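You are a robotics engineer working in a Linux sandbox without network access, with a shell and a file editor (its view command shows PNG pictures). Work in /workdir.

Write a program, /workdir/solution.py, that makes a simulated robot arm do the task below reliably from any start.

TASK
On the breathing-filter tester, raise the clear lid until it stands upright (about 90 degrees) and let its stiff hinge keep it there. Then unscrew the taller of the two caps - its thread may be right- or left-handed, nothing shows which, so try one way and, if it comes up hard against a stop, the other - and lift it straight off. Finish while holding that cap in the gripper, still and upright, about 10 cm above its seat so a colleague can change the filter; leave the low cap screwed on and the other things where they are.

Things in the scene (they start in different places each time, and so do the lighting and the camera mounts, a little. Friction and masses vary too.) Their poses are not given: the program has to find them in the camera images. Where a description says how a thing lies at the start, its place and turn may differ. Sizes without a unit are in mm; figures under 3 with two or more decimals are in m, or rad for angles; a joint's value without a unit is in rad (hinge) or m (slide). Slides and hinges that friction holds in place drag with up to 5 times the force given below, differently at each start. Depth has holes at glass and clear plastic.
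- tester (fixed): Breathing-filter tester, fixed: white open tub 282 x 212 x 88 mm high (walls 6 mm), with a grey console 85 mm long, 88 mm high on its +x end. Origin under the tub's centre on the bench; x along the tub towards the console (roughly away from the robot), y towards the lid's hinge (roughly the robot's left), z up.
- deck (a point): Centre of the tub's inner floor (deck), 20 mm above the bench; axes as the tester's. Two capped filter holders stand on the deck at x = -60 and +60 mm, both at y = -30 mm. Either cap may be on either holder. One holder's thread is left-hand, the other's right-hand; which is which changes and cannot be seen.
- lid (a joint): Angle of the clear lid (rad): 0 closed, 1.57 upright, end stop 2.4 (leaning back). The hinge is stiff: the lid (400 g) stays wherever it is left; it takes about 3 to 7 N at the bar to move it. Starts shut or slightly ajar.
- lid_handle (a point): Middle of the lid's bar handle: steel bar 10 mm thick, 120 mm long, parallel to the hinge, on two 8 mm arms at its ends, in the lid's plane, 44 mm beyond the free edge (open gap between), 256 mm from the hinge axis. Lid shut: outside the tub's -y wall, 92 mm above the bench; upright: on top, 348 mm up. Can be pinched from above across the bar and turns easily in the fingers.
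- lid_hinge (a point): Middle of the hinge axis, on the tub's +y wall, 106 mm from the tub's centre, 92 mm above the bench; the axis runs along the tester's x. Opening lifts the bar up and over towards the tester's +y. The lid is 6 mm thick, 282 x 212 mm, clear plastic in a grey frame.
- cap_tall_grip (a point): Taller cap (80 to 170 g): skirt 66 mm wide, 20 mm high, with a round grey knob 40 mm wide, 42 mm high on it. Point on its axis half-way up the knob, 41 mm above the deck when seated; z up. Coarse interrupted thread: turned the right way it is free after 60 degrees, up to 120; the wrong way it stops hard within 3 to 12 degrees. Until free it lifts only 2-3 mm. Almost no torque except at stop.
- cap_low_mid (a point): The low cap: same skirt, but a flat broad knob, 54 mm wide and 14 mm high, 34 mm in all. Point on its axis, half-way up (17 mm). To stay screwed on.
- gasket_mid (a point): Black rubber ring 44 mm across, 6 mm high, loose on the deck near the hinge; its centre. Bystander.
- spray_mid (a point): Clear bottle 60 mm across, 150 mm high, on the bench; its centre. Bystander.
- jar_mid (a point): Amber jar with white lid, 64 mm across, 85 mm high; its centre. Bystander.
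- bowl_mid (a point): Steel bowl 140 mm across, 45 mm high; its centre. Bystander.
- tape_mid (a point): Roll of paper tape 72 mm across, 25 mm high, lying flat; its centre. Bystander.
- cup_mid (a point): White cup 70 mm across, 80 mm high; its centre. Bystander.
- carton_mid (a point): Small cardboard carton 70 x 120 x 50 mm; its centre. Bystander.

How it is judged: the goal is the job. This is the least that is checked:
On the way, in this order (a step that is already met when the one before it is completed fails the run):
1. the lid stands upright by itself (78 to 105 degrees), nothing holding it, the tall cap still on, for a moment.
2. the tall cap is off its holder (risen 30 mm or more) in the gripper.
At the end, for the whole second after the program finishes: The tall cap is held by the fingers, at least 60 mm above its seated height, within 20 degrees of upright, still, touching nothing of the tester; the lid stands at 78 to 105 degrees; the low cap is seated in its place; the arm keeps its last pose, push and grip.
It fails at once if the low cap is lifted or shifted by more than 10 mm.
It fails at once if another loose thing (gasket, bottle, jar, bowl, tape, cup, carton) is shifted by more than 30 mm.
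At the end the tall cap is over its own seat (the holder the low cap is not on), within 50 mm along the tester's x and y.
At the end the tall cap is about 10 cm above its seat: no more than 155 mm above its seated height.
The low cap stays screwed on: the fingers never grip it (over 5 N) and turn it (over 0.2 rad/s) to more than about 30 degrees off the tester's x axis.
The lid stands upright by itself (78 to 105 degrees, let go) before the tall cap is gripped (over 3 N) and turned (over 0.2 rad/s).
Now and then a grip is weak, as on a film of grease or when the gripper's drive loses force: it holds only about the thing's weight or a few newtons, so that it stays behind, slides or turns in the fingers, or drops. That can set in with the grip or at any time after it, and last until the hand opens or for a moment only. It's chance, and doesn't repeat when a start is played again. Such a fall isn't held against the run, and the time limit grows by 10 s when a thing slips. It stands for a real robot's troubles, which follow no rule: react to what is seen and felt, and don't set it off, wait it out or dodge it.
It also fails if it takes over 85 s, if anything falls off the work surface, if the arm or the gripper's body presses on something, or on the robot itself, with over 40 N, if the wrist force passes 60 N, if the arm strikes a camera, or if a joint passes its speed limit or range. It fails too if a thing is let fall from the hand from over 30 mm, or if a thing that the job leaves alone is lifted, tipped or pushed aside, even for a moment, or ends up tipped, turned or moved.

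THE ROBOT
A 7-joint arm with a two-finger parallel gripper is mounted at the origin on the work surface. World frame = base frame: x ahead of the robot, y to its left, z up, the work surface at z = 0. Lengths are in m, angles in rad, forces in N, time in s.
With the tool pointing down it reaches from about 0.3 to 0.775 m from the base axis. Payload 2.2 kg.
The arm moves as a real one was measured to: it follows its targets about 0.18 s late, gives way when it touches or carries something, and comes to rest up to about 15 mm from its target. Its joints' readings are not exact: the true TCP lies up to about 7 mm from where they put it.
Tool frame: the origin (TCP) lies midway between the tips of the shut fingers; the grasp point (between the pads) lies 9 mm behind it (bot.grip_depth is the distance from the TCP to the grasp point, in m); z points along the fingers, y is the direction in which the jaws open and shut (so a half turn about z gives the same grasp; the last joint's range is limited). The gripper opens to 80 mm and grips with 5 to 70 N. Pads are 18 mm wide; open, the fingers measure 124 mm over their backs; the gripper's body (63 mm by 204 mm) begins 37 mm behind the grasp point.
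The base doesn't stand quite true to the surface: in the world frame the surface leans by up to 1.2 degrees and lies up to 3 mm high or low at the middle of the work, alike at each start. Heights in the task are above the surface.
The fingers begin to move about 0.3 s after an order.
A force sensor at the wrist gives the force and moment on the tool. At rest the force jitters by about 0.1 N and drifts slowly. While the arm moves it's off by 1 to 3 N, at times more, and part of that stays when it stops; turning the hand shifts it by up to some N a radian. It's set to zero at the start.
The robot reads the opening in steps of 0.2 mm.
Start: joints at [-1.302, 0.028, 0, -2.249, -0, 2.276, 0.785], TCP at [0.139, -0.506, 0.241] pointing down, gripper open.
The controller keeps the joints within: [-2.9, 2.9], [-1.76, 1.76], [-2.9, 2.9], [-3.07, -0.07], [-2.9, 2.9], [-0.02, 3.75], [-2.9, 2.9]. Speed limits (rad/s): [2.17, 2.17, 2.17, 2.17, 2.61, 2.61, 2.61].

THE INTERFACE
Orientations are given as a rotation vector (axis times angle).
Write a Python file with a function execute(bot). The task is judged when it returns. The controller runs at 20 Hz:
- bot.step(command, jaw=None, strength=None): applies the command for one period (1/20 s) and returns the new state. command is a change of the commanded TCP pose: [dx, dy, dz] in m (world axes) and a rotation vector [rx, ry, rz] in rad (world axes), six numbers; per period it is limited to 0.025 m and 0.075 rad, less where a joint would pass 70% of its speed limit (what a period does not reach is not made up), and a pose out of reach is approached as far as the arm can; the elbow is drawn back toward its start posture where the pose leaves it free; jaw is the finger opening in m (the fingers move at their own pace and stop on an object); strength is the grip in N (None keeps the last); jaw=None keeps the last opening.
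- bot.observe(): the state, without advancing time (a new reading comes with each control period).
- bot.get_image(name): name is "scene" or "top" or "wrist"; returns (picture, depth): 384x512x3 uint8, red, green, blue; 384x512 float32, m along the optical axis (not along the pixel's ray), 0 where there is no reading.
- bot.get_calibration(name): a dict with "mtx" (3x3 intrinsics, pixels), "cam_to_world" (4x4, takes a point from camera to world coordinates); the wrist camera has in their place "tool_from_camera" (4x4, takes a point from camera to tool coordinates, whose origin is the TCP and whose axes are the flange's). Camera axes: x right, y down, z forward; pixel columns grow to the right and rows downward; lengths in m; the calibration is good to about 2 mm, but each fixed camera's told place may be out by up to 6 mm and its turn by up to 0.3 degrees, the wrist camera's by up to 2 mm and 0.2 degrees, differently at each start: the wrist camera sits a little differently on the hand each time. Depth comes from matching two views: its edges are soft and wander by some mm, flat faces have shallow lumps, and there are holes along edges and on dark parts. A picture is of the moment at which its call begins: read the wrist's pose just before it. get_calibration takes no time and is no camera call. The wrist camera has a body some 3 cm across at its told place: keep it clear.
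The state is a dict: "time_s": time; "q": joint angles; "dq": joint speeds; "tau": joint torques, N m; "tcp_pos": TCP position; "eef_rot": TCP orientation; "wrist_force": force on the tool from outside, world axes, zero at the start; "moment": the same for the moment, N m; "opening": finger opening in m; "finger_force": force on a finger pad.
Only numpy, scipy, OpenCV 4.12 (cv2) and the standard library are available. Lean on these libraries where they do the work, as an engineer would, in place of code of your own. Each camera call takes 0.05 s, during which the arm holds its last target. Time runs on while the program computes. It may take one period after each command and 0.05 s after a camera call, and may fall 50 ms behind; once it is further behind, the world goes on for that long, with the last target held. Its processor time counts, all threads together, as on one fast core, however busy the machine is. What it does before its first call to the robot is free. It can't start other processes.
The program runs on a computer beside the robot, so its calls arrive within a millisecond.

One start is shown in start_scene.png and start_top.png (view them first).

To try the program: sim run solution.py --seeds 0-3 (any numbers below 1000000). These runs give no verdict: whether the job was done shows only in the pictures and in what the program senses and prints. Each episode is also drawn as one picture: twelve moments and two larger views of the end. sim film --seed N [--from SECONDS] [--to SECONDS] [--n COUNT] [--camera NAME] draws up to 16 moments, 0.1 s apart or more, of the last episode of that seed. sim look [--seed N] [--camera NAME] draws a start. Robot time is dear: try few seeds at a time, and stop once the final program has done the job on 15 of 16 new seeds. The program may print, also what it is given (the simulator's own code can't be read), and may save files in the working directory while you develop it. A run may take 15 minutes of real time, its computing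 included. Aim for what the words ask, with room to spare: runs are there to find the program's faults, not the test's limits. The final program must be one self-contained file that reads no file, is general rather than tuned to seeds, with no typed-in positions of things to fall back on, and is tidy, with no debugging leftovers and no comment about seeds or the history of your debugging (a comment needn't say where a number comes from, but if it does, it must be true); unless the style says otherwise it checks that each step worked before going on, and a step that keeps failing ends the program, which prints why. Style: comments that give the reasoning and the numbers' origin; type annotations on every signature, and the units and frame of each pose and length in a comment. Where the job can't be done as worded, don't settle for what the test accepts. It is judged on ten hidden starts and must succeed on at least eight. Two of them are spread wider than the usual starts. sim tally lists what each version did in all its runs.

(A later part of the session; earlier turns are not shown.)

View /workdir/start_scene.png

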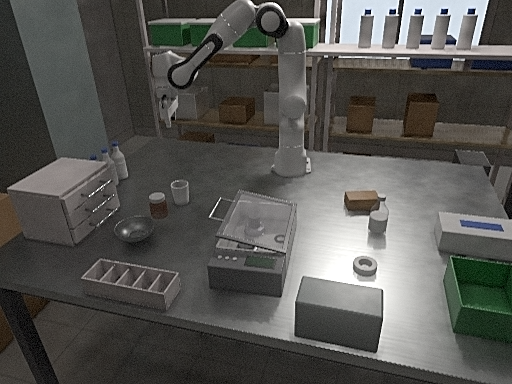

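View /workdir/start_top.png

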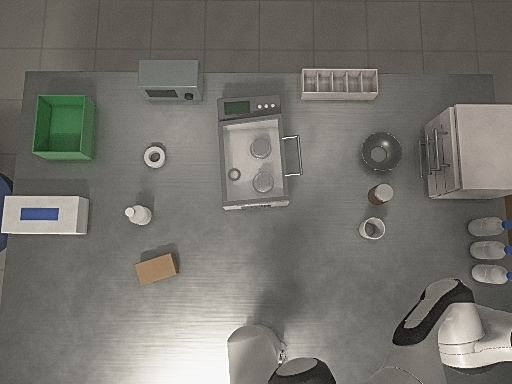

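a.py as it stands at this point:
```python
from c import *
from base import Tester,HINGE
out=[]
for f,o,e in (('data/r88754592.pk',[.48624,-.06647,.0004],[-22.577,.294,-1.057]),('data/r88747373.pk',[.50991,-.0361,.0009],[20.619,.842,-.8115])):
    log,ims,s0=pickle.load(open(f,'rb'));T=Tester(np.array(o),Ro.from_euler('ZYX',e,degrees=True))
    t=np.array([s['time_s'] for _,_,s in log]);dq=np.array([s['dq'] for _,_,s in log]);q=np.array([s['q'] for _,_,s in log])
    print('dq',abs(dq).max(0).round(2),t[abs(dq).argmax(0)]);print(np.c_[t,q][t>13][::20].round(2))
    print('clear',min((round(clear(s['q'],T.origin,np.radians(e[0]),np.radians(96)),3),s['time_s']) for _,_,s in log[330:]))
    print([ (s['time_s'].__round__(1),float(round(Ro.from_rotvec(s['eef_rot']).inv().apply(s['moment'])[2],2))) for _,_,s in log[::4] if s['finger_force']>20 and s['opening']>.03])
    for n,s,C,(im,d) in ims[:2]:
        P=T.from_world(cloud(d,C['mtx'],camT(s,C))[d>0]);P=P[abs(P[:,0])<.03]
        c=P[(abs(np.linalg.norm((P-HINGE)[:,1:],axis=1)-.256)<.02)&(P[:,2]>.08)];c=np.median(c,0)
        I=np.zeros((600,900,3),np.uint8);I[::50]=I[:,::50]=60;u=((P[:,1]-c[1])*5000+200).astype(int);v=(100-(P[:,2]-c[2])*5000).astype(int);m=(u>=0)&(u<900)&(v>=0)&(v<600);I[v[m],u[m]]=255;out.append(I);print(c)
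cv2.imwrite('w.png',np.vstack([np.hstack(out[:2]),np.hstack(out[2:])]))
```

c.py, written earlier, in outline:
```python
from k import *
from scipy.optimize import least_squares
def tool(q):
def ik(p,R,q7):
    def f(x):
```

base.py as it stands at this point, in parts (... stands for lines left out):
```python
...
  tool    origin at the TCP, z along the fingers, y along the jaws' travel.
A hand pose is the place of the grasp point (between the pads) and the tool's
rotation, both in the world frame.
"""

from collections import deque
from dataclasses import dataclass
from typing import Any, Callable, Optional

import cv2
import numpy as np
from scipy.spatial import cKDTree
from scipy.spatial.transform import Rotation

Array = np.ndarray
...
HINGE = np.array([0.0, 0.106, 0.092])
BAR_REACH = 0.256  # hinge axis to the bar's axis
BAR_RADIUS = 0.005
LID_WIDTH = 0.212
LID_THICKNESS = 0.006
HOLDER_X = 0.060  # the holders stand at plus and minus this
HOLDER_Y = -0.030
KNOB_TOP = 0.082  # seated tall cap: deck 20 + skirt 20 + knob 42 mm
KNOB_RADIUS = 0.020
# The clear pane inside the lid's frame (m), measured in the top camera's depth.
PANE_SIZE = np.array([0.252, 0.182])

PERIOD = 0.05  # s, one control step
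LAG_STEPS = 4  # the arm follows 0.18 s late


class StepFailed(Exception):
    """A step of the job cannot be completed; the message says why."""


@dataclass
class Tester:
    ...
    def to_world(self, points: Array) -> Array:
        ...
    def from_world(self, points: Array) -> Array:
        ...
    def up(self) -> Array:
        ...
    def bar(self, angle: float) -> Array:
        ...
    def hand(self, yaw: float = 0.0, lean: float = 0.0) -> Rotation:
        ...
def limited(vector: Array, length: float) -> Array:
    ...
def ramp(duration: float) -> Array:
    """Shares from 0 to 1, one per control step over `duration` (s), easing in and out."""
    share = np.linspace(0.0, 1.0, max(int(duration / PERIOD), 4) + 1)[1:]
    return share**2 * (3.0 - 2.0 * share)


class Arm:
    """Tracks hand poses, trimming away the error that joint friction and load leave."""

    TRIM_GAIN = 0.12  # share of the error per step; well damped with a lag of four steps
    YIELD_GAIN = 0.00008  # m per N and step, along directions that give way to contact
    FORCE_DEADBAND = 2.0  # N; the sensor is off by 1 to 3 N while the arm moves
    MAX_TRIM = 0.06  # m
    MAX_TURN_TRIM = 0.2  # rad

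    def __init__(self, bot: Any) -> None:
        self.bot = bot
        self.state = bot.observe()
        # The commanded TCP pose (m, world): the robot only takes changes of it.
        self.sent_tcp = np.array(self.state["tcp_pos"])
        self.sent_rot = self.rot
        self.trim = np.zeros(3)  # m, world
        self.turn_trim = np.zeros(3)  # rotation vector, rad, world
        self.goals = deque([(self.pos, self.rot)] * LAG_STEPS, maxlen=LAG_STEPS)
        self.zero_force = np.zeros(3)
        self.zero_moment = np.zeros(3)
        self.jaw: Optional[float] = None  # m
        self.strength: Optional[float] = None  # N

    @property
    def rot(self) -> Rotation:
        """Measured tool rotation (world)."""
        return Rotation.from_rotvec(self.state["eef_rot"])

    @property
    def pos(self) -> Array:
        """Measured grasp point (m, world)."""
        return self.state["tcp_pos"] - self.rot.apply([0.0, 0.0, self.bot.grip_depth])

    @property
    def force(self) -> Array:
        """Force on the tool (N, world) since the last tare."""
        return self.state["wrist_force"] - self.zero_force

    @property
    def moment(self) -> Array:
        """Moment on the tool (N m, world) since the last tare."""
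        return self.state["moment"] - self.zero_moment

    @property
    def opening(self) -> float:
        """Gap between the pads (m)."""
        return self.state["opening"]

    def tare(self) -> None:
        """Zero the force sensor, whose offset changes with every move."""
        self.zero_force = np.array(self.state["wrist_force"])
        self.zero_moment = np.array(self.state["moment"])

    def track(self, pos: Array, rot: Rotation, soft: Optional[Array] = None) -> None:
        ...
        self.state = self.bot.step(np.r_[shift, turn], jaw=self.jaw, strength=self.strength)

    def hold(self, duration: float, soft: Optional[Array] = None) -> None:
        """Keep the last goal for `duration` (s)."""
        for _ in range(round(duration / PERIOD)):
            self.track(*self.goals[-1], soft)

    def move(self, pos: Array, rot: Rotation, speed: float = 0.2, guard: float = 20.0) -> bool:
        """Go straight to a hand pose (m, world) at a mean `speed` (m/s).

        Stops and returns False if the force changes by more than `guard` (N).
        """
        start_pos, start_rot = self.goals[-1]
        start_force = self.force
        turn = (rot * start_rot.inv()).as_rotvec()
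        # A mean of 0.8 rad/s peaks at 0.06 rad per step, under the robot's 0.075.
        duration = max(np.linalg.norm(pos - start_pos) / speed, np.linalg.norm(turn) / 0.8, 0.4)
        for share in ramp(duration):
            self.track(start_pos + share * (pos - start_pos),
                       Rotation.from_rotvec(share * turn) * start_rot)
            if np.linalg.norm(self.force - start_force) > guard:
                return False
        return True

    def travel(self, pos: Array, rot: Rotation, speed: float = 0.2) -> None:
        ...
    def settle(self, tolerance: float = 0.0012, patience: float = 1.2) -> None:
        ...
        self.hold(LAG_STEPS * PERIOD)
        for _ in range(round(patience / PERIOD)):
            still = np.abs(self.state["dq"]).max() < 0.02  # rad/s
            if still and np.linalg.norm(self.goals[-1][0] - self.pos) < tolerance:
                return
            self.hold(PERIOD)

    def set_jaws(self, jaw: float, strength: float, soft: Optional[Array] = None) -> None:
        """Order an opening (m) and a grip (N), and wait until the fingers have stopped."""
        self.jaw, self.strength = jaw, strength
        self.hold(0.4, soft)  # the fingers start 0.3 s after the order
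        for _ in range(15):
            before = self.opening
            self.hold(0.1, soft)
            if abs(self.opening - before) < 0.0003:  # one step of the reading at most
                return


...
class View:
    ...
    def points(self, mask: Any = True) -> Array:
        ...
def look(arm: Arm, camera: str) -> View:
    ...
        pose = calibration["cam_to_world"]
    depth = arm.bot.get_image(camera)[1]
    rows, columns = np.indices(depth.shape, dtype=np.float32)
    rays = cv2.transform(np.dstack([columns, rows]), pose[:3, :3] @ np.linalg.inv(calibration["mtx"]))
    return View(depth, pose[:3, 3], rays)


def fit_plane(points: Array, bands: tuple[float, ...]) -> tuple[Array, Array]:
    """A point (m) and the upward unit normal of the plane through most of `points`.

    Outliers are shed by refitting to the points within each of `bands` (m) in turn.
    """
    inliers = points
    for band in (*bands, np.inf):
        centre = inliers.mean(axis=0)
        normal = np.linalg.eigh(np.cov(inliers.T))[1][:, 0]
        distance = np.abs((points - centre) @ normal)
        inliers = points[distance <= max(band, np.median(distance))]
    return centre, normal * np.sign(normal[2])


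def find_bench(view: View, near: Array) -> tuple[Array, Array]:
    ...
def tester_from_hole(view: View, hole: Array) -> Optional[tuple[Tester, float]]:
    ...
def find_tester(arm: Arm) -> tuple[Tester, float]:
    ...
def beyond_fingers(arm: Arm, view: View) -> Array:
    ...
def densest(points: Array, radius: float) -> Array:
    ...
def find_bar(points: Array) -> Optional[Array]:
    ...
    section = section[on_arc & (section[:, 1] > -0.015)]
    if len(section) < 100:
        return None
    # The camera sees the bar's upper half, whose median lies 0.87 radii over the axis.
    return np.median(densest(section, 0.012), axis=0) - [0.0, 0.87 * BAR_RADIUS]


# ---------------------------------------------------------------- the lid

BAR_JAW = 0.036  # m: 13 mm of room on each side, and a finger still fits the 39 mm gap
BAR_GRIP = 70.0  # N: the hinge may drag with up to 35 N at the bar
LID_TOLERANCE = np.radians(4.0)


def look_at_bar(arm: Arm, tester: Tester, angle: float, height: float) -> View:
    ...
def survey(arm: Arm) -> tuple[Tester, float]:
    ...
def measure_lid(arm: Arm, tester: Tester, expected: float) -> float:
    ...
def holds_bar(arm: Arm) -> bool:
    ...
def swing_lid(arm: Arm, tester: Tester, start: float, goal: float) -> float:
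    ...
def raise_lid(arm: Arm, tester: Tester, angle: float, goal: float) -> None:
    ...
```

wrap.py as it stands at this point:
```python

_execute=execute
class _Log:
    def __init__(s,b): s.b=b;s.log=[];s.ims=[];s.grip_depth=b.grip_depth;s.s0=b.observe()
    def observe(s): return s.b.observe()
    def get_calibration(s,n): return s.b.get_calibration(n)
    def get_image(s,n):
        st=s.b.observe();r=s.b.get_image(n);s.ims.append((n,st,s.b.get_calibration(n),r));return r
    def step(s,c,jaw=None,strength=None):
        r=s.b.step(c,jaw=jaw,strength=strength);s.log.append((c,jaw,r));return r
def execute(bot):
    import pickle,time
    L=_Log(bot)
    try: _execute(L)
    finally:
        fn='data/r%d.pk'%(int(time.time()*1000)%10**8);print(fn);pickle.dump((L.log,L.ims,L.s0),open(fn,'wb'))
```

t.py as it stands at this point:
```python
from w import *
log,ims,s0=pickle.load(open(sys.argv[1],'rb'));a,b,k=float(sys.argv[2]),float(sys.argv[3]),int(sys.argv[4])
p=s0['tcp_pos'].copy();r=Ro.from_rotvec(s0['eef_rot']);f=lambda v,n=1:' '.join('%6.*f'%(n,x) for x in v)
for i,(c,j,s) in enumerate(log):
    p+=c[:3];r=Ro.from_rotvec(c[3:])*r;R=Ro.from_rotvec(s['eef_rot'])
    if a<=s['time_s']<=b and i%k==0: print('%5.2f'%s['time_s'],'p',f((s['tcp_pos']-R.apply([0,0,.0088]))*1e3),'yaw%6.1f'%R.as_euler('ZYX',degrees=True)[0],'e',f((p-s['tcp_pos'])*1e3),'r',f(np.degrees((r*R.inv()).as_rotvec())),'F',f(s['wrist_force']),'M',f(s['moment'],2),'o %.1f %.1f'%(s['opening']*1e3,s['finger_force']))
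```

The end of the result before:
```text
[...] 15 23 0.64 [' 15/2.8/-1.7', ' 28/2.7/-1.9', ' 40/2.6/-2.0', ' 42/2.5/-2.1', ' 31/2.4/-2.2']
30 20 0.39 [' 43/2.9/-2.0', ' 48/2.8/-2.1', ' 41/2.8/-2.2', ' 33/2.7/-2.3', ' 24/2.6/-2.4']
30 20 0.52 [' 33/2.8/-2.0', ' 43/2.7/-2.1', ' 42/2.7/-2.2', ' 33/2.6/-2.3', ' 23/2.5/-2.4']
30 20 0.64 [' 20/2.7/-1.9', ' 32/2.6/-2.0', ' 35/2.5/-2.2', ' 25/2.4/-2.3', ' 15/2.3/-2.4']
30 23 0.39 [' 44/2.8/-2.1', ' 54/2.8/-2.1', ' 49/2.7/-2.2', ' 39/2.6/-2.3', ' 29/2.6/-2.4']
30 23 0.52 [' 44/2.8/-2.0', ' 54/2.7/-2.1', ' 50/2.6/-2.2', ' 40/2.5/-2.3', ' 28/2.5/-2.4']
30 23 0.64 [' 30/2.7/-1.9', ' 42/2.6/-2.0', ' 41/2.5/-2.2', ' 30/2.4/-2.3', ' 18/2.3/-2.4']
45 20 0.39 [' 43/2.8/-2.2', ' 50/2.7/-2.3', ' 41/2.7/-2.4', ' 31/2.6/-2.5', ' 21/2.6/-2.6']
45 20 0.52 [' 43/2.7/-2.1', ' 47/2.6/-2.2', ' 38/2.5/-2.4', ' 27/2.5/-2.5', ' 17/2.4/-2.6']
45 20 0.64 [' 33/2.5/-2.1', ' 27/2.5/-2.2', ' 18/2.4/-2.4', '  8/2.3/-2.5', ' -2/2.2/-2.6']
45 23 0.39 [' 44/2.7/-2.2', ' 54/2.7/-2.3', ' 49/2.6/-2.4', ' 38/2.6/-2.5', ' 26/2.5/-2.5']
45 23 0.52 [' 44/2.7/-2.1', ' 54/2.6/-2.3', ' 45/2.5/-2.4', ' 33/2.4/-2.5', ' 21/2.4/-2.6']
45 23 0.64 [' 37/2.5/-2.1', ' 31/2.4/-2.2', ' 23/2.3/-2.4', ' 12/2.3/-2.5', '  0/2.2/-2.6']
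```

```bash
cd /workdir; python3 - <<'E'
s=open('base.py').read()
def rep(a,b):
    global s
    assert s.count(a)==1,a
    s=s.replace(a,b)
def between(a,b,new):
    global s
    i=s.index(a);j=s.index(b,i) if b else len(s)
    s=s[:i]+new+s[j:]
rep("from typing import","from enum import Enum\nfrom typing import")
rep("LAG_STEPS = 4  # the arm follows 0.18 s late\n","LAG_STEPS = 4  # the arm follows 0.18 s late\nALL_WAYS = np.eye(3)  # as `soft`: give way to contact in every direction\n")
rep("        self.zero_moment = np.zeros(3)\n","        self.zero_twist = 0.0  # N m\n")
rep("self.zero_force = np.zeros(3)\n","self.zero_force = np.zeros(3)  # N, world\n")
between("    def moment(self)","    @property\n    def opening",'''    def twist(self) -> float:
        """Moment about the tool's z (N m) since the last tare.

        Side forces at the pads and the hand's weight have no lever about this axis.
        """
        return self.rot.inv().apply(self.state["moment"])[2] - self.zero_twist

''')
rep('''        self.zero_moment = np.array(self.state["moment"])
''','''        self.zero_twist += self.twist

    def grips(self, width: float) -> bool:
        """Whether the fingers press firmly on something about `width` (m) across."""
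        return (abs(self.opening - width) < 0.004
                and self.state["finger_force"] > 0.3 * self.strength)
''')
rep("MAX_TRIM = 0.06  # m","MAX_TRIM = 0.08  # m; the arm gives about 2 mm per N, and the lid may take 35 N")
between("    def move(self","    def set_jaws",'''    def relax(self) -> None:
        """Command the pose the hand is in, which stops it and takes the load off the arm."""
        self.goals.extend([(self.pos, self.rot)] * LAG_STEPS)
        self.trim, self.turn_trim = np.zeros(3), np.zeros(3)
        self.hold(0.3, ALL_WAYS)

    def move(self, pos: Array, rot: Rotation, speed: float, guard: float,
             going_well: Optional[Callable[[], bool]] = None) -> bool:
        """Go straight to a hand pose (m, world) at a mean `speed` (m/s).

        Stops and returns False if the force changes by more than `guard` (N)
        or as soon as `going_well` says no.
        """
        start_pos, start_rot = self.goals[-1]
        start_force = self.force
        turn = (rot * start_rot.inv()).as_rotvec()
        # A mean of 0.6 rad/s keeps the wrist joints under the speed at which commands are cut.
        duration = max(np.linalg.norm(pos - start_pos) / speed, np.linalg.norm(turn) / 0.6, 0.4)
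        for share in ramp(duration):
            self.track(start_pos + share * (pos - start_pos),
                       Rotation.from_rotvec(share * turn) * start_rot)
            if np.linalg.norm(self.force - start_force) > guard:
                self.relax()
                return False
            if going_well and not going_well():
                return False
        return True

    def travel(self, pos: Array, rot: Rotation, speed: float = 0.15) -> None:
        """A `move` (m, world; m/s) through space that has to be empty."""
        if not self.move(pos, rot, speed, guard=20.0):
            raise StepFailed("the hand met something where the way should be clear")

    def settle(self) -> None:
        """Wait, 1.2 s at most, until the hand is within 1.5 mm of its goal."""
        self.hold(0.3)
        for _ in range(18):
            if np.linalg.norm(self.goals[-1][0] - self.pos) < 0.0015:
                return
            self.hold(PERIOD)

''')
rep('''def fit_plane(''','''def look_from(arm: Arm, pos: Array, rot: Rotation, speed: float = 0.15) -> View:
    """Travel to a hand pose (m, world) at `speed` (m/s) and take a wrist view there."""
    arm.travel(pos, rot, speed)
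    arm.hold(0.5)  # the arm's lag, and time to come to rest
    return look(arm, "wrist")


def fit_plane(''')
between("# ---------------------------------------------------------------- the lid",None,'''def find_tall_holder(points: Array) -> Optional[Array]:
    """Where the tall knob's top should be (m, tester), judged from `points` (m, tester)."""
    tops = []
    for x in (-HOLDER_X, HOLDER_X):
        heights = points[np.linalg.norm(points[:, :2] - [x, HOLDER_Y], axis=1) < 0.025, 2]
        heights = heights[heights < KNOB_TOP + 0.02]
        if len(heights) < 50:
            return None
        tops.append(np.array([x, HOLDER_Y, np.percentile(heights, 85)]))
    low, tall = tops if tops[0][2] < tops[1][2] else tops[::-1]
    return tall if tall[2] - low[2] > 0.014 else None  # half the caps' difference in height


def find_knob(points: Array) -> Optional[Array]:
    """Centre of the tall knob's top face among `points` (all m, tester), anywhere in the tub."""
    # Keep 17 mm inside the walls, and above the low cap, which ends at 54 mm.
    points = points[(np.abs(points[:, :2]) < [0.118, 0.083]).all(axis=1)
                    & (points[:, 2] > 0.066) & (points[:, 2] < KNOB_TOP + 0.035)]
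    if len(points) < 300:
        return None
    knob = densest(points, 0.035)
    knob = knob[knob[:, 2] > np.median(knob[:, 2]) - 0.010]
    on_top, normal = fit_plane(knob, (0.003, 0.002, 0.001))
    face = knob[np.abs((knob - on_top) @ normal) < 0.0015]
    centre, radius = cv2.minEnclosingCircle(face[:, :2].astype(np.float32))
    if abs(radius - KNOB_RADIUS) > 0.006 or normal[2] < np.cos(np.radians(30.0)):
        return None
    return np.array([*centre, on_top[2]])


def knob_in_hand(arm: Arm, tester: Tester) -> Optional[tuple[float, float]]:
    """Height (m) of the gripped knob's top over the grasp point, and its tilt (rad)."""
    points = (look(arm, "wrist").points()[::3] - arm.pos) @ tester.rot.as_matrix()
    face = points[(np.linalg.norm(points[:, :2], axis=1) < 0.75 * KNOB_RADIUS)
                  & (np.abs(points[:, 2]) < 0.03)]
    if len(face) < 50:
        return None
    on_top, normal = fit_plane(face, (0.002, 0.001))
    return on_top[2], np.arccos(min(normal[2], 1.0))


# ---------------------------------------------------------------- the lid

# Five degrees past plumb is still upright, and leaves the forearm some 2 cm more room.
LID_GOAL = np.radians(95.0)
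LID_TOLERANCE = np.radians(3.5)
BAR_JAW = 0.036  # m: 13 mm of room on each side, and a fingertip still fits beside the lid
BAR_GRIP = 70.0  # N: the hinge may drag with up to 35 N at the bar


def survey(arm: Arm) -> tuple[Tester, float]:
    """Find the tester and its lid's angle (rad); ends with the hand above the bar.

    The wrist camera shares the joint readings' error with the fingers, so
    refining the pose with it cancels most of that error where it matters.
    """
    tester, angle = find_tester(arm)
    arm.jaw = BAR_JAW
    # Ending 0.13 m over the bar, the way there passes above the 150 mm bottle.
    for height in (0.13, 0.18):
        view = look_from(arm, tester.bar(angle) + height * tester.up, tester.hand(), speed=0.22)
        on_bench, up = find_bench(view, tester.origin)
        tester = Tester(tester.origin - up * ((tester.origin - on_bench) @ up),
                        Rotation.align_vectors([up], [tester.up])[0] * tester.rot)
        bar = find_bar(tester.from_world(beyond_fingers(arm, view)))
        if bar is not None:
            angle = np.arcsin(bar[1] / BAR_REACH)
            shift = np.array([0.0, bar[0] + BAR_REACH * np.cos(angle), 0.0])
            return Tester(tester.to_world(shift), tester.rot), angle
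    raise StepFailed("the wrist camera does not show the lid's bar")


def measure_lid(arm: Arm, tester: Tester, expected: float) -> float:
    """The lid's angle (rad), seen from above where the bar is at the `expected` angle (rad)."""
    for height in (0.07, 0.15):  # m
        view = look_from(arm, tester.bar(expected) + height * tester.up, tester.hand())
        bar = find_bar(tester.from_world(beyond_fingers(arm, view)))
        if bar is not None:
            return np.arctan2(bar[1], -bar[0])
    raise StepFailed("the lid's bar is out of sight after letting go of it")


def swing_lid(arm: Arm, tester: Tester, start: float) -> float:
    """Carry the gripped bar from the angle `start` to upright; returns the angle reached (rad).

    The bar turns in the fingers, so the hand points down all the way. Only the
    advance along the arc is enforced: across it the hinge leads the hand.
    """
    sweep = LID_GOAL - start
    angle = start
    # A stiff hinge holds the arm back: allow 4 s more for the trim to make that up.
    for share in np.r_[ramp(1.0 + abs(sweep) / 0.4), np.ones(80)]:
        along = tester.rot.apply([0.0, np.sin(angle), np.cos(angle)])
        arm.track(tester.bar(start + share * sweep), tester.hand(),
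                  soft=ALL_WAYS - np.outer(along, along))
        _, y, z = tester.from_world(arm.pos) - HINGE
        angle = np.arctan2(z, -y)
        if not arm.grips(2 * BAR_RADIUS):
            print("The grip on the bar gave way.")
            break
        if np.linalg.norm(arm.force) > 48.0:  # N: over the hinge's 35, under the wrist's 60
            print("The lid resists more than its hinge should.")
            break
        if (LID_GOAL - angle) * np.sign(sweep) < np.radians(0.7):
            break
    return angle


def raise_lid(arm: Arm, tester: Tester, angle: float) -> None:
    """Bring the lid from `angle` (rad) to upright, let go, and see that it stays there."""
    for _ in range(4):
        arm.travel(tester.bar(angle) + 0.03 * tester.up, tester.hand())
        if arm.move(tester.bar(angle), tester.hand(), speed=0.04, guard=10.0):
            arm.settle()
            arm.tare()
            arm.set_jaws(0.0, BAR_GRIP, ALL_WAYS)
            if arm.grips(2 * BAR_RADIUS):
                angle = swing_lid(arm, tester, angle)
            arm.relax()  # a loaded arm would spring forward as the fingers open
            arm.set_jaws(BAR_JAW, BAR_GRIP, ALL_WAYS)
        angle = measure_lid(arm, tester, angle)
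        print(f"The lid stands at {np.degrees(angle):.0f} degrees.")
        if abs(angle - LID_GOAL) < LID_TOLERANCE:
            return
    raise StepFailed("the lid is not upright after four tries")


# ---------------------------------------------------------------- the cap

KNOB_JAW = 0.070  # m: 15 mm of room on each side, with the fingers' backs inside the tub
KNOB_GRIP = 60.0  # N
# Grasp point under the knob's top (m): the whole pad is on the knob, and the
# leaning gripper's body stays above the tub's 88 mm walls.
GRIP_BELOW_TOP = 0.012
HOVER = 0.055  # m over the grasp point: the fingers clear the knob, the camera sees all of it
STROKE = np.radians(90.0)  # the middle of the 60 to 120 degrees in which the cap is free
STOP_TWIST = 0.3  # N m; measured: under 0.1 while the cap turns, about 1 against the stop
STOP_PLAY = np.radians(8.0)  # the stop lies 3 to 12 degrees from where the cap starts
TRIAL_LIFT = 0.030  # m: takes the 20 mm skirt off its holder
FINAL_LIFT = 0.100  # m
MAX_SLIDE = 0.003  # m of the knob through the fingers
MAX_TILT = np.radians(12.0)


class Outcome(Enum):
    """How a turn or a lift of the cap ended."""

    DONE = "That went as planned."
    STOP = "The cap came up against its stop: it unscrews the other way."
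    LOCKED = "The cap does not come off yet."
    SLIPPED = "The cap did not sit firmly in the fingers."


@dataclass
class Stance:
    """How the hand works on the cap.

    `seat` is the grasp point on the seated cap (m, world); `middle` is the hand's
    yaw half-way through a stroke and `lean` its lean (rad, as in `Tester.hand`).
    """

    tester: Tester
    seat: Array
    middle: float
    lean: float

    def hand(self, way: int, turned: float = 0.0) -> Rotation:
        """Tool rotation (world) `turned` (rad) into a stroke; `way` 1 is anticlockwise from above."""
        return self.tester.hand(self.middle + way * (turned - STROKE / 2), self.lean)

    def above(self, height: float) -> Array:
        """The point (m, world) `height` (m) over the seat."""
        return self.seat + height * self.tester.up


def choose_stance(tester: Tester, seat: Array) -> Stance:
    """The stance at `seat` (m, world) that keeps the forearm off the upright lid.

    The wrist's housing sticks out 130 mm to the robot's left (measured in the depth
    images), and the lid stands 133 mm from the cap's axis. Unless the tester is turned
    well to the right, the hand therefore leans away from the lid. Leaning about the
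    jaws' axis leaves the pads flat on the round knob. The angles come from a kinematic
    model of the arm, in which they leave about 2 cm or more through the whole stroke.
    """
    ahead = tester.rot.inv().apply(seat)
    skew = -np.degrees(np.arctan2(ahead[1], ahead[0]))  # tester's x against the arm's bearing
    if skew < -18.0:
        return Stance(tester, seat, np.radians(90.0), 0.0)
    middle = np.interp(skew, [-15.0, 0.0, 15.0, 30.0, 45.0], [110.0, 100.0, 95.0, 85.0, 72.0])
    return Stance(tester, seat, np.radians(middle), np.radians(20.0))


def approach_cap(arm: Arm, tester: Tester) -> Stance:
    """From above the upright lid, tell the caps apart and come over the tall one."""
    height = HINGE[2] + BAR_REACH + 0.06  # m: the fingers stay above the bar
    for y in (0.03, HOLDER_Y):
        view = look_from(arm, tester.to_world(np.array([0.02, y, height])), tester.hand())
        top = find_tall_holder(tester.from_world(view.points()))
        if top is not None:
            stance = choose_stance(tester, tester.to_world(top) - GRIP_BELOW_TOP * tester.up)
            # The lean is complete by 0.22 m, while the wrist is still well above the lid.
            arm.jaw = KNOB_JAW
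            arm.travel(stance.above(0.22), stance.hand(1))
            return stance
    raise StepFailed("the wrist camera does not show a tall and a low cap")


def locate_knob(arm: Arm, stance: Stance, way: int) -> Array:
    """The grasp point (m, world) on the tall knob; ends above it, ready for a stroke `way`."""
    tester = stance.tester
    for height in (HOVER, 0.11, 0.16):  # m: higher views take in more of the tub
        view = look_from(arm, stance.above(height), stance.hand(way), speed=0.12)
        top = find_knob(tester.from_world(beyond_fingers(arm, view)))
        if top is not None:
            return tester.to_world(top) - GRIP_BELOW_TOP * tester.up
    raise StepFailed("the tall cap is not to be seen upright in the tub")


def grip_knob(arm: Arm, stance: Stance, knob: Array, way: int) -> bool:
    """Close the fingers on the grasp point `knob` (m, world); returns whether they hold it."""
    arm.travel(knob + 0.035 * stance.tester.up, stance.hand(way), speed=0.06)
    if not arm.move(knob, stance.hand(way), speed=0.035, guard=8.0):
        return False
    arm.settle()
    arm.tare()
    arm.set_jaws(0.0, KNOB_GRIP, ALL_WAYS)
    return arm.grips(2 * KNOB_RADIUS)


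def turn_cap(arm: Arm, stance: Stance, way: int, start: float, end: float) -> Outcome:
    """Turn the gripped cap about its axis, from `start` to `end` (rad) into the stroke `way`."""
    pos = arm.goals[-1][0]
    for share in ramp((end - start) / 0.4):  # at 0.4 rad/s; the slow start meets the stop gently
        arm.track(pos, stance.hand(way, start + share * (end - start)), ALL_WAYS)
        if not arm.grips(2 * KNOB_RADIUS):
            return Outcome.SLIPPED
        # The tool's z points down, so a stop to an anticlockwise turn reads positive.
        if way * arm.twist > STOP_TWIST:
            back = Rotation.from_rotvec(-way * STOP_PLAY * stance.tester.up) * arm.rot
            arm.track(pos, back, ALL_WAYS)
            arm.hold(0.5, ALL_WAYS)
            return Outcome.STOP
    arm.hold(0.3, ALL_WAYS)
    return Outcome.DONE


class SlipWatch:
    """Follows the cap in the fingers: by feel at every step, by camera every 0.3 s."""

    def __init__(self, arm: Arm, tester: Tester) -> None:
        self.arm, self.tester = arm, tester
        self.first = self.last = knob_in_hand(arm, tester)  # height (m) and tilt (rad)
        self.seen_at = arm.state["time_s"]
        self.slipped = self.first is None

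    def firm(self, look_now: bool = False) -> bool:
        """Whether the cap has stayed where it was gripped."""
        self.slipped |= not self.arm.grips(2 * KNOB_RADIUS)
        if not self.slipped and (look_now or self.arm.state["time_s"] > self.seen_at + 0.29):
            self.last = knob_in_hand(self.arm, self.tester)
            self.seen_at = self.arm.state["time_s"]
            self.slipped = self.last is None or abs(self.last[0] - self.first[0]) > MAX_SLIDE
        return not self.slipped


def put_back(arm: Arm, stance: Stance, rot: Rotation) -> None:
    """Lower a cap that is still between the fingers onto its seat, at the tool rotation `rot` (world)."""

    def has_cap() -> bool:
        return arm.opening > 1.5 * KNOB_RADIUS

    # Quickly down to where a fall does no harm, then line up and feel for the seat.
    if has_cap() and (arm.pos - stance.seat) @ stance.tester.up > TRIAL_LIFT:
        arm.move(stance.above(TRIAL_LIFT), rot, speed=0.12, guard=8.0, going_well=has_cap)
        arm.settle()
    if has_cap():
        arm.move(stance.seat, rot, speed=0.03, guard=6.0, going_well=has_cap)
        arm.hold(0.3, ALL_WAYS)


def lift_cap(arm: Arm, stance: Stance, rot: Rotation) -> Outcome:
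    """Try to lift the gripped cap off and hold it over its seat, at the tool rotation `rot` (world)."""
    up = stance.tester.up
    watch = SlipWatch(arm, stance.tester)
    start, start_goal = arm.pos, arm.goals[-1][0]
    # A pull of 8 N is well over the cap's weight (1.7 N at most) plus the sensor's error.
    trial = start_goal + TRIAL_LIFT * up
    free = arm.move(trial, rot, speed=0.025, guard=8.0, going_well=watch.firm)
    if free:
        arm.hold(LAG_STEPS * PERIOD)
    if watch.firm(look_now=True) and not (free and (arm.pos - start) @ up > 0.010):
        arm.move(start_goal, rot, speed=0.05, guard=25.0)
        return Outcome.LOCKED
    if arm.move(stance.above(FINAL_LIFT), rot, speed=0.05, guard=12.0, going_well=watch.firm):
        arm.settle()
        arm.freeze()
        if watch.firm(look_now=True) and watch.last[1] < MAX_TILT:
            return Outcome.DONE
    put_back(arm, stance, rot)
    return Outcome.SLIPPED


def unscrew(arm: Arm, stance: Stance, way: int, lifts_at: tuple[float, ...]) -> Outcome:
    """One stroke `way` with the gripped cap, trying a lift at each angle of `lifts_at` (rad)."""
    turned = 0.0
    for angle in lifts_at:
        outcome = turn_cap(arm, stance, way, turned, angle) if angle > turned else Outcome.DONE
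        if outcome is Outcome.DONE:
            outcome = lift_cap(arm, stance, stance.hand(way, angle))
        if outcome is not Outcome.LOCKED:
            return outcome
        turned = angle
    return Outcome.LOCKED


def remove_cap(arm: Arm, tester: Tester) -> None:
    """Unscrew the tall cap, whichever way it turns, and hold it above its seat."""
    stance = approach_cap(arm, tester)
    way = 1
    lifts_at: tuple[float, ...] = (STROKE,)
    for attempt in range(6):
        knob = locate_knob(arm, stance, way)
        if attempt == 0:
            stance.seat = knob
        gripped = grip_knob(arm, stance, knob, way)
        outcome = unscrew(arm, stance, way, lifts_at) if gripped else Outcome.SLIPPED
        if outcome is Outcome.DONE:
            return
        print(outcome.value)
        if outcome is Outcome.STOP:
            # A fresh grip at the stroke's other end keeps the hand leaning away from the lid.
            way, lifts_at = -way, (STROKE,)
        elif gripped:
            # How far the cap turned is now unknown: steps of 45 degrees cannot
            # pass over the 60 degrees in which it is free.
            lifts_at = (0.0, STROKE / 2, STROKE)
        arm.relax()
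        arm.set_jaws(KNOB_JAW, KNOB_GRIP, ALL_WAYS)
        rise = max((stance.above(HOVER) - arm.pos) @ tester.up, 0.0)
        arm.travel(arm.pos + rise * tester.up, arm.rot, speed=0.08)
    raise StepFailed("the tall cap is not off after six grips")


def execute(bot: Any) -> None:
    """Do the job, or print why it had to stop."""
    arm = Arm(bot)
    try:
        tester, lid_angle = survey(arm)
        raise_lid(arm, tester, lid_angle)
        remove_cap(arm, tester)
    except StepFailed as failure:
        arm.relax()
        print(f"Stopped: {failure}.")
    else:
        print("The tall cap is held above its seat.")
''')
rep('''    def set_jaws(''','''    def freeze(self) -> None:
        """Stop trimming for 0.3 s, so that the hand comes fully to rest."""
        for _ in range(6):
            self.state = self.bot.step(np.zeros(6))

    def set_jaws(''')
open('solution.py','w').write(s)
E
cat > wrap.py <<'E'

_execute=execute
_T={}
_cs=choose_stance
def choose_stance(t,s):
    r=_cs(t,s);_T.update(o=t.origin,R=t.rot.as_matrix(),st=r)
    print('tester',t.origin.round(3),t.rot.as_euler('ZYX',degrees=True).round(1),'cap',t.from_world(s).round(3),'mid/lean',np.degrees([r.middle,r.lean]).round());return r
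_kh=knob_in_hand;_H=[]
def knob_in_hand(a,t):
    r=_kh(a,t);_H.append('%.1f:%s'%(a.state['time_s'],'None' if r is None else '%.1f/%.0f'%(r[0]*1e3,np.degrees(r[1]))));return r
def _fault(L,jaw,strength): return jaw,strength
class _Log:
    def __init__(s,b): s.b=b;s.log=[];s.ims=[];s.grip_depth=b.grip_depth;s.s0=s.s=b.observe();s.t0=None;s.done=False
    def observe(s): return s.b.observe()
    def get_calibration(s,n): return s.b.get_calibration(n)
    def get_image(s,n):
        st=s.b.observe();r=s.b.get_image(n);s.ims.append((n,st,s.b.get_calibration(n),r));return r
    def step(s,c,jaw=None,strength=None):
        jaw,strength=_fault(s,jaw,strength)
        r=s.s=s.b.step(c,jaw=jaw,strength=strength);s.log.append((c,jaw,r));return r
def execute(bot):
    import pickle,time
    L=_Log(bot)
    try: _execute(L)
    finally:
        for n in('wrist','scene','top'):L.get_image(n)
        print(' '.join(_H))
        if 'st' in _T:
            st=_T.pop('st');_T['seat']=st.seat
        fn='data/r%d.pk'%(int(time.time()*1000)%10**8);print(fn);pickle.dump((L.log,L.ims,L.s0,_T),open(fn,'wb'))
E
sed -i "s/log,ims,s0=pickle.load(open(sys.argv\[1\],'rb'))/log,ims,s0=pickle.load(open(sys.argv[1],'rb'))[:3]/" t.py
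cat > ev.py <<'E'
from c import *
import re
for f in re.findall(r'data/r\d+\.pk',sys.stdin.read()):
    log,ims,s0,T=pickle.load(open(f,'rb'))
    if not T: print(f,'no stance');continue
    S=[s for _,_,s in log];yaw=np.arctan2(T['R'][1,0],T['R'][0,0]);i0=next(i for i,l in enumerate(log) if l[1]==.07)
    cl=min((round(clear(s['q'],T['o'],yaw,np.radians(95))*1e3),round(s['time_s'],1)) for s in S[i0::3])
    s=S[-1];g=s['tcp_pos']-Ro.from_rotvec(s['eef_rot']).apply([0,0,.0088])
    n,st,C,(im,d)=ims[-2];P=(cloud(d,C['mtx'],camT(st,C))[d>0]-T['o'])@T['R']-[0,.106,.092]
    r=np.hypot(P[:,1],P[:,2]);a=np.degrees(np.arctan2(P[:,2],-P[:,1]));m=(abs(P[:,0])<.16)&(r>.1)&(r<.22)&(a>88)&(a<125)
    dq=np.array([s['dq'] for s in S]);F=np.array([np.linalg.norm(s['wrist_force']) for s in S])
    print(f,'T%.1f'%s['time_s'],'clear',cl,'end',((g-T['seat'])@T['R']*1e3).round(),'lid(scene) %.1f n%d'%(np.median(a[m]) if m.any() else 0,m.sum()),'dq %.2f'%abs(dq).max(),'Flid %.1f Fcap %.1f'%(F[:i0].max(),F[i0:].max()))
E
cat solution.py wrap.py > dev.py; sim run dev.py --seeds 2-5 | tee out.txt; python3 ev.py < out.txt
```

```text
seed 2: ran (40.75 s)
  peaks (forces smoothed over 0.04 s; joint_speed as a share of its limit): {'wrist_N': 10.93, 'joint_speed': 0.38}
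  printed:
    The lid stands at 95 degrees.
    tester [ 0.56   0.016 -0.   ] [-18.8   0.   -1.1] cap [-0.06  -0.03   0.074] mid/lean [90.  0.]
    The cap came up against its stop: it unscrews the other way.
    The tall cap is held above its seat.
    34.5:12.5/1 34.8:12.5/1 35.0:12.5/1 35.4:12.5/1 35.6:12.6/2 36.1:12.6/2 36.4:12.5/2 36.7:12.5/2 37.0:12.5/1 37.3:12.5/1 37.6:12.5/1 39.2:12.5/1
    data/r15444373.pk
seed 3: ran (30.91 s, 0.06 s of it while the program computed)
  peaks (forces smoothed over 0.04 s; joint_speed as a share of its limit): {'wrist_N': 9.22, 'joint_speed': 0.52}
  printed:
    The lid stands at 94 degrees.
    tester [ 0.547 -0.136 -0.   ] [ 3.8  0.6 -1.3] cap [ 0.06  -0.03   0.075] mid/lean [93. 20.]
    The tall cap is held above its seat.
    24.6:12.3/1 24.9:12.3/2 25.1:12.3/1 25.4:12.4/1 25.8:12.3/1 26.1:12.3/1 26.4:12.3/1 26.8:12.3/1 27.1:12.3/1 27.4:12.3/1 27.6:12.3/1 29.4:12.3/1
    data/r15430043.pk
seed 4: ran (44.35 s)
  peaks (forces smoothed over 0.04 s; joint_speed as a share of its limit): {'wrist_N': 10.22, 'joint_speed': 0.49}
  printed:
    The lid stands at 95 degrees.
    tester [ 0.569 -0.04  -0.001] [-19.4   0.2  -1.1] cap [-0.06  -0.03   0.074] mid/lean [109.  20.]
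    The cap came up against its stop: it unscrews the other way.
    The tall cap is held above its seat.
    39.0:12.7/0 39.2:12.8/1 39.5:12.8/1 39.9:12.8/1 40.1:12.8/1 40.5:12.7/1 40.9:12.7/1 41.1:12.8/1 41.5:12.8/1 41.8:12.7/1 42.0:12.7/0 42.9:12.7/0
    data/r15447673.pk
seed 5: ran (42.7 s)
  peaks (forces smoothed over 0.04 s; joint_speed as a share of its limit): {'wrist_N': 10.31, 'joint_speed': 0.5}
  printed:
    The lid stands at 94 degrees.
    tester [0.528 0.111 0.001] [-10.    0.   -0.9] cap [ 0.06  -0.03   0.074] mid/lean [110.  20.]
    The cap came up against its stop: it unscrews the other way.
    The tall cap is held above its seat.
    37.3:12.7/0 37.6:12.7/1 37.9:12.7/1 38.2:12.7/1 38.5:12.7/1 38.9:12.6/0 39.2:12.6/1 39.5:12.6/0 39.8:12.7/1 40.1:12.6/1 40.4:12.7/0 41.2:12.6/0
    data/r15441005.pk
seed 2 drawn, picture: /workdir/pics/film_14_2.png
seed 3 drawn, picture: /workdir/pics/film_14_3.png
seed 4 drawn, picture: /workdir/pics/film_14_4.png
seed 5 drawn, picture: /workdir/pics/film_14_5.png
4 run
data/r15444373.pk T39.2 clear (31, 26.0) end [ -2.  -1. 101.] lid(scene) 96.2 n341 dq 0.99 Flid 13.0 Fcap 6.3
data/r15430043.pk T29.4 clear (18, 19.1) end [ -2.   0. 101.] lid(scene) 96.7 n129 dq 1.37 Flid 10.8 Fcap 2.9
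data/r15447673.pk T42.9 clear (36, 29.1) end [ -1.  -1. 100.] lid(scene) 96.4 n336 dq 1.28 Flid 11.9 Fcap 7.2
data/r15441005.pk T41.2 clear (34, 29.2) end [ -1.  -1. 100.] lid(scene) 95.7 n162 dq 1.30 Flid 12.3 Fcap 4.1
```

```bash
cd /workdir; 
mk(){ cat solution.py wrap.py - > f_$1.py; }
cat > faults.sh <<'X'
mk(){ cat solution.py wrap.py - > f_$1.py; }
mk drop <<'E'
def _fault(L,jaw,st):
    s=L.s
    if not hasattr(L,'tb') and s['finger_force']>30 and s['opening']<.02 and s['tcp_pos'][2]>.24: L.tb=s['time_s']
    if hasattr(L,'tb') and s['time_s']<L.tb+.3: return .025,st
    if L.t0 is None and s['finger_force']>30 and s['opening']>.03 and s['tcp_pos'][2]>.15: L.t0=s['time_s'];print('drop',L.t0)
    if L.t0 and s['time_s']<L.t0+.4: return .046,st
    return jaw,st
E
mk weak <<'E'
def _fault(L,jaw,st):
    s=L.s
    if L.t0 is None and s['finger_force']>30 and s['opening']>.03 and s['tcp_pos'][2]>.125: L.t0=s['time_s'];print('weak',L.t0)
    if L.t0 and jaw>0: L.done=True
    if L.t0 and not L.done: return jaw,5.
    return jaw,st
E
mk turn <<'E'
_tc=turn_cap;_n=[0]
def turn_cap(arm,*a):
    _n[0]+=1
    if _n[0]>1: return _tc(arm,*a)
    arm.set_jaws(.06,60);arm.grips=lambda w:True
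    r=_tc(arm,*a);del arm.grips;arm.set_jaws(0,60,ALL_WAYS);return r
E
X
bash faults.sh; (sim run f_drop.py --seeds 6-8; sim run f_weak.py --seeds 9-10; sim run f_turn.py --seeds 2-3) | tee out.txt; python3 ev.py < out.txt
```

```text
seed 6: ran (64.38 s, 0.08 s of it while the program computed)
  peaks (forces smoothed over 0.04 s; joint_speed as a share of its limit): {'wrist_N': 15.65, 'joint_speed': 0.48}
  printed:
    The grip on the bar gave way.
    The lid stands at 48 degrees.
    The lid stands at 95 degrees.
    tester [0.504 0.042 0.   ] [-5.5  0.3 -0.9] cap [-0.06  -0.03   0.073] mid/lean [105.  20.]
    drop 36.4
    The cap did not sit firmly in the fingers.
    The cap did not sit firmly in the fingers.
    The cap did not sit firmly in the fingers.
    The cap did not sit firmly in the fingers.
    The cap did not sit firmly in the fingers.
    The cap did not sit firmly in the fingers.
    Stopped: the tall cap is not off after six grips.
    33.4:15.1/1 33.7:15.0/1 34.0:15.1/1 34.3:15.1/1 34.6:15.1/1 35.0:15.1/1 35.3:15.0/1 35.6:15.0/1 35.9:15.1/1 36.2:15.0/1 36.5:15.1/1
    data/r15732846.pk
seed 7: ran (72.92 s, 0.07 s of it while the program computed)
  peaks (forces smoothed over 0.04 s; joint_speed as a share of its limit): {'wrist_N': 9.44, 'joint_speed': 0.36}
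  printed:
    The grip on the bar gave way.
    The lid stands at 50 degrees.
    The lid stands at 95 degrees.
    tester [0.487 0.148 0.   ] [-12.4   0.1  -0.9] cap [-0.06  -0.03   0.073] mid/lean [90.  0.]
    The cap came up against its stop: it unscrews the other way.
    drop 42.9
    The cap did not sit firmly in the fingers.
    The cap did not sit firmly in the fingers.
    The tall cap is held above its seat.
    40.0:12.7/1 40.2:12.7/1 40.5:12.7/1 40.9:12.6/1 41.1:12.7/1 41.5:12.7/2 41.9:12.7/1 42.1:12.6/1 42.5:12.7/1 42.8:12.7/1 43.0:12.7/1 53.2:15.8/12 53.5:15.8/12 53.8:15.7/12 54.1:15.7/12 54.4:15.7/12 54.8:15.7/11 55.1:15.7/12 55.4:15.7/12 55.7:15.7/12 56.0:15.7/12 56.3:15.7/12 57.9:15.7/12 66.6:12.7/1 66.9:12.7/1 67.2:12.7/1 67.5:12.7/1 67.8:12.7/1 68.2:12.7/1 68.5:12.7/1 68.8:12.7/1 69.1:12.7/1 69.4:12.7/1 69.7:12.7/1 71.3:12.7/1
    data/r15745627.pk
seed 8: ran (53.1 s)
  peaks (forces smoothed over 0.04 s; joint_speed as a share of its limit): {'wrist_N': 9.37, 'joint_speed': 0.52}
  printed:
    The grip on the bar gave way.
    The lid stands at 49 degrees.
    The lid stands at 94 degrees.
    tester [ 0.513  0.066 -0.001] [13.1  0.5 -1. ] cap [-0.06  -0.03   0.074] mid/lean [97. 20.]
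    drop 36.5
    The cap did not sit firmly in the fingers.
    The tall cap is held above its seat.
    33.5:14.1/1 33.8:14.1/1 34.1:14.1/1 34.4:14.1/1 34.7:14.1/1 35.1:14.1/1 35.4:14.1/1 35.7:14.0/1 36.0:14.1/1 36.3:14.1/1 36.6:14.1/1 46.9:12.7/1 47.1:12.7/1 47.5:12.6/1 47.8:12.6/1 48.0:12.7/1 48.5:12.7/1 48.8:12.7/1 49.0:12.6/1 49.4:12.7/1 49.6:12.7/1 50.0:12.7/1 51.6:12.7/1
    data/r15733253.pk
seed 6 drawn, picture: /workdir/pics/film_17_6.png
seed 7 drawn, picture: /workdir/pics/film_17_7.png
seed 8 drawn, picture: /workdir/pics/film_17_8.png
3 run
seed 9: stopped at 43.20 s: the program stopped with an error, or used up its computing time (43.2 s)
  peaks (forces smoothed over 0.04 s; joint_speed as a share of its limit): {'wrist_N': 10.13, 'joint_speed': 0.55}
  printed:
    Traceback (most recent call last):
      File "/workdir/f_weak.py", line 760, in execute
        try: _execute(L)
             ~~~~~~~~^^^
      File "/workdir/f_weak.py", line 731, in execute
        remove_cap(arm, tester)
        ~~~~~~~~~~^^^^^^^^^^^^^
      File "/workdir/f_weak.py", line 707, in remove_cap
        outcome = unscrew(arm, stance, way, lifts_at) if gripped else Outcome.SLIPPED
                  ~~~~~~~^^^^^^^^^^^^^^^^^^^^^^^^^^^^
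      File "/workdir/f_weak.py", line 690, in unscrew
        outcome = lift_cap(arm, stance, stance.hand(way, angle))
      File "/workdir/f_weak.py", line 677, in lift_cap
        arm.freeze()
        ~~~~~~~~~~^^
      File "/workdir/f_weak.py", line 229, in freeze
        self.state = self.bot.step(np.zeros(6))
                     ~~~~~~~~~~~~~^^^^^^^^^^^^^
      File "/workdir/f_weak.py", line 755, in step
        jaw,strength=_fault(s,jaw,strength)
                     ~~~~~~^^^^^^^^^^^^^^^^
      File "/workdir/f_weak.py", line 770, in _fault
        if L.t0 and jaw>0: L.done=True
                    ^^^^^
    TypeError: '>' not supported between instances of 'NoneType' and 'int'
    The lid stands at 94 degrees.
    tester [0.528 0.016 0.001] [12.6  0.4 -1. ] cap [-0.06  -0.03   0.074] mid/lean [94. 20.]
    weak 28.05
    The cap did not sit firmly in the fingers.
    25.4:13.2/1 25.8:13.2/1 26.1:13.2/1 26.4:13.2/2 26.6:13.2/1 27.1:13.2/1 27.4:13.2/1 27.6:13.2/1 27.9:13.2/1 38.6:12.1/1 38.9:12.1/1 39.2:12.0/1 39.5:12.0/0 39.8:12.0/1 40.2:12.1/1 40.5:12.0/1 40.8:12.0/1 41.1:12.1/1 41.4:12.0/1 41.7:12.0/1
    data/r15785907.pk
seed 10: stopped at 84.40 s: the program stopped with an error, or used up its computing time (84.4 s)
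  peaks (forces smoothed over 0.04 s; joint_speed as a share of its limit): {'wrist_N': 18.21, 'joint_speed': 0.48}
  printed:
    Traceback (most recent call last):
      File "/workdir/f_weak.py", line 760, in execute
        try: _execute(L)
             ~~~~~~~~^^^
      File "/workdir/f_weak.py", line 731, in execute
        remove_cap(arm, tester)
        ~~~~~~~~~~^^^^^^^^^^^^^
      File "/workdir/f_weak.py", line 707, in remove_cap
        outcome = unscrew(arm, stance, way, lifts_at) if gripped else Outcome.SLIPPED
                  ~~~~~~~^^^^^^^^^^^^^^^^^^^^^^^^^^^^
      File "/workdir/f_weak.py", line 690, in unscrew
        outcome = lift_cap(arm, stance, stance.hand(way, angle))
      File "/workdir/f_weak.py", line 677, in lift_cap
        arm.freeze()
        ~~~~~~~~~~^^
      File "/workdir/f_weak.py", line 229, in freeze
        self.state = self.bot.step(np.zeros(6))
                     ~~~~~~~~~~~~~^^^^^^^^^^^^^
      File "/workdir/f_weak.py", line 755, in step
        jaw,strength=_fault(s,jaw,strength)
                     ~~~~~~^^^^^^^^^^^^^^^^
      File "/workdir/f_weak.py", line 770, in _fault
        if L.t0 and jaw>0: L.done=True
                    ^^^^^
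    TypeError: '>' not supported between instances of 'NoneType' and 'int'
    The lid stands at 95 degrees.
    tester [ 0.59  -0.005 -0.001] [-16.1   0.1  -1. ] cap [-0.06  -0.03   0.074] mid/lean [109.  20.]
    The cap did not sit firmly in the fingers.
    The cap did not sit firmly in the fingers.
    The cap came up against its stop: it unscrews the other way.
    weak 67.95
    The cap did not sit firmly in the fingers.
    27.9:3.2/70 28.2:3.8/69 28.5:3.3/68 28.8:1.7/69 39.8:12.6/1 48.7:13.3/1 49.0:13.3/1 49.3:13.3/1 49.9:13.3/1 65.3:12.4/0 65.7:12.4/1 66.0:12.4/0 66.2:12.4/1 66.5:12.4/1 67.0:12.4/1 67.2:12.4/0 67.5:12.4/1 67.8:12.4/1 80.7:12.5/0 81.0:12.5/0 81.2:12.6/1 81.5:12.6/1 81.8:12.6/1 82.2:12.6/1 82.5:12.5/0 82.8:12.6/1 83.2:12.6/0 83.5:12.5/1 83.8:12.6/0
    data/r15849815.pk
seed 9 drawn, picture: /workdir/pics/film_19_9.png
seed 10 drawn, picture: /workdir/pics/film_19_10.png
2 run
seed 2: ran (66.71 s, 0.06 s of it while the program computed)
  peaks (forces smoothed over 0.04 s; joint_speed as a share of its limit): {'wrist_N': 10.93, 'joint_speed': 0.38}
  printed:
    The lid stands at 95 degrees.
    tester [ 0.56   0.016 -0.   ] [-18.8   0.   -1.1] cap [-0.06  -0.03   0.074] mid/lean [90.  0.]
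    The cap does not come off yet.
    The cap came up against its stop: it unscrews the other way.
    The cap does not come off yet.
    The tall cap is held above its seat.
    26.9:11.9/1 27.2:12.0/1 27.5:12.0/2 28.0:12.0/1 36.8:13.1/2 37.0:13.1/2 37.4:13.0/1 37.8:13.0/1 51.2:12.4/1 51.5:12.4/1 51.9:12.4/1 52.5:12.4/1 61.2:13.0/1 61.5:13.0/1 61.9:13.0/1 62.1:13.0/1 62.5:13.0/1 62.9:13.0/2 63.2:13.0/1 63.5:13.0/1 63.8:13.0/2 64.1:13.0/2 64.4:13.0/2 65.2:13.0/2
    data/r15932324.pk
seed 3: ran (48.62 s, 0.12 s of it while the program computed)
  peaks (forces smoothed over 0.04 s; joint_speed as a share of its limit): {'wrist_N': 10.33, 'joint_speed': 0.52}
  printed:
    The lid stands at 94 degrees.
    tester [ 0.547 -0.136 -0.   ] [ 3.8  0.6 -1.3] cap [ 0.06  -0.03   0.075] mid/lean [93. 20.]
    The cap does not come off yet.
    The tall cap is held above its seat.
    26.1:12.8/0 26.4:12.8/0 26.6:12.8/1 27.2:12.8/0 35.3:12.3/1 35.6:12.3/1 35.9:12.3/1 36.2:12.2/1 36.6:12.2/1 39.3:12.3/1 39.6:12.3/1 39.9:12.2/1 40.5:12.2/1 43.1:12.3/1 43.5:12.2/1 43.8:12.3/2 44.0:12.2/1 44.4:12.3/1 44.8:12.3/1 45.0:12.3/1 45.4:12.3/2 45.6:12.3/1 46.0:12.3/1 46.2:12.3/1 47.0:12.3/1
    data/r15904778.pk
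seed 2 drawn, picture: /workdir/pics/film_21_2.png
seed 3 drawn, picture: /workdir/pics/film_21_3.png
2 run
data/r15732846.pk T62.9 clear (-8, 57.0) end [-25.  49.  44.] lid(scene) 95.5 n168 dq 1.25 Flid 10.9 Fcap 17.8
data/r15745627.pk T71.3 clear (27, 37.5) end [ -2.  -2. 101.] lid(scene) 97.3 n179 dq 0.95 Flid 16.4 Fcap 12.7
data/r15733253.pk T51.6 clear (30, 33.3) end [ -1.   0. 101.] lid(scene) 95.5 n116 dq 1.37 Flid 11.0 Fcap 4.5
data/r15785907.pk T43.0 clear (22, 37.1) end [ -2.   1. 101.] lid(scene) 97.0 n76 dq 1.43 Flid 13.0 Fcap 5.9
data/r15849815.pk T84.2 clear (20, 30.2) end [ -1.  -0. 100.] lid(scene) 98.1 n358 dq 1.26 Flid 12.1 Fcap 14.6
data/r15932324.pk T65.2 clear (23, 24.2) end [ -1.  -0. 101.] lid(scene) 96.6 n336 dq 0.99 Flid 13.0 Fcap 10.8
data/r15904778.pk T47.0 clear (16, 34.0) end [ -1.   0. 100.] lid(scene) 96.9 n105 dq 1.37 Flid 10.8 Fcap 10.7
```

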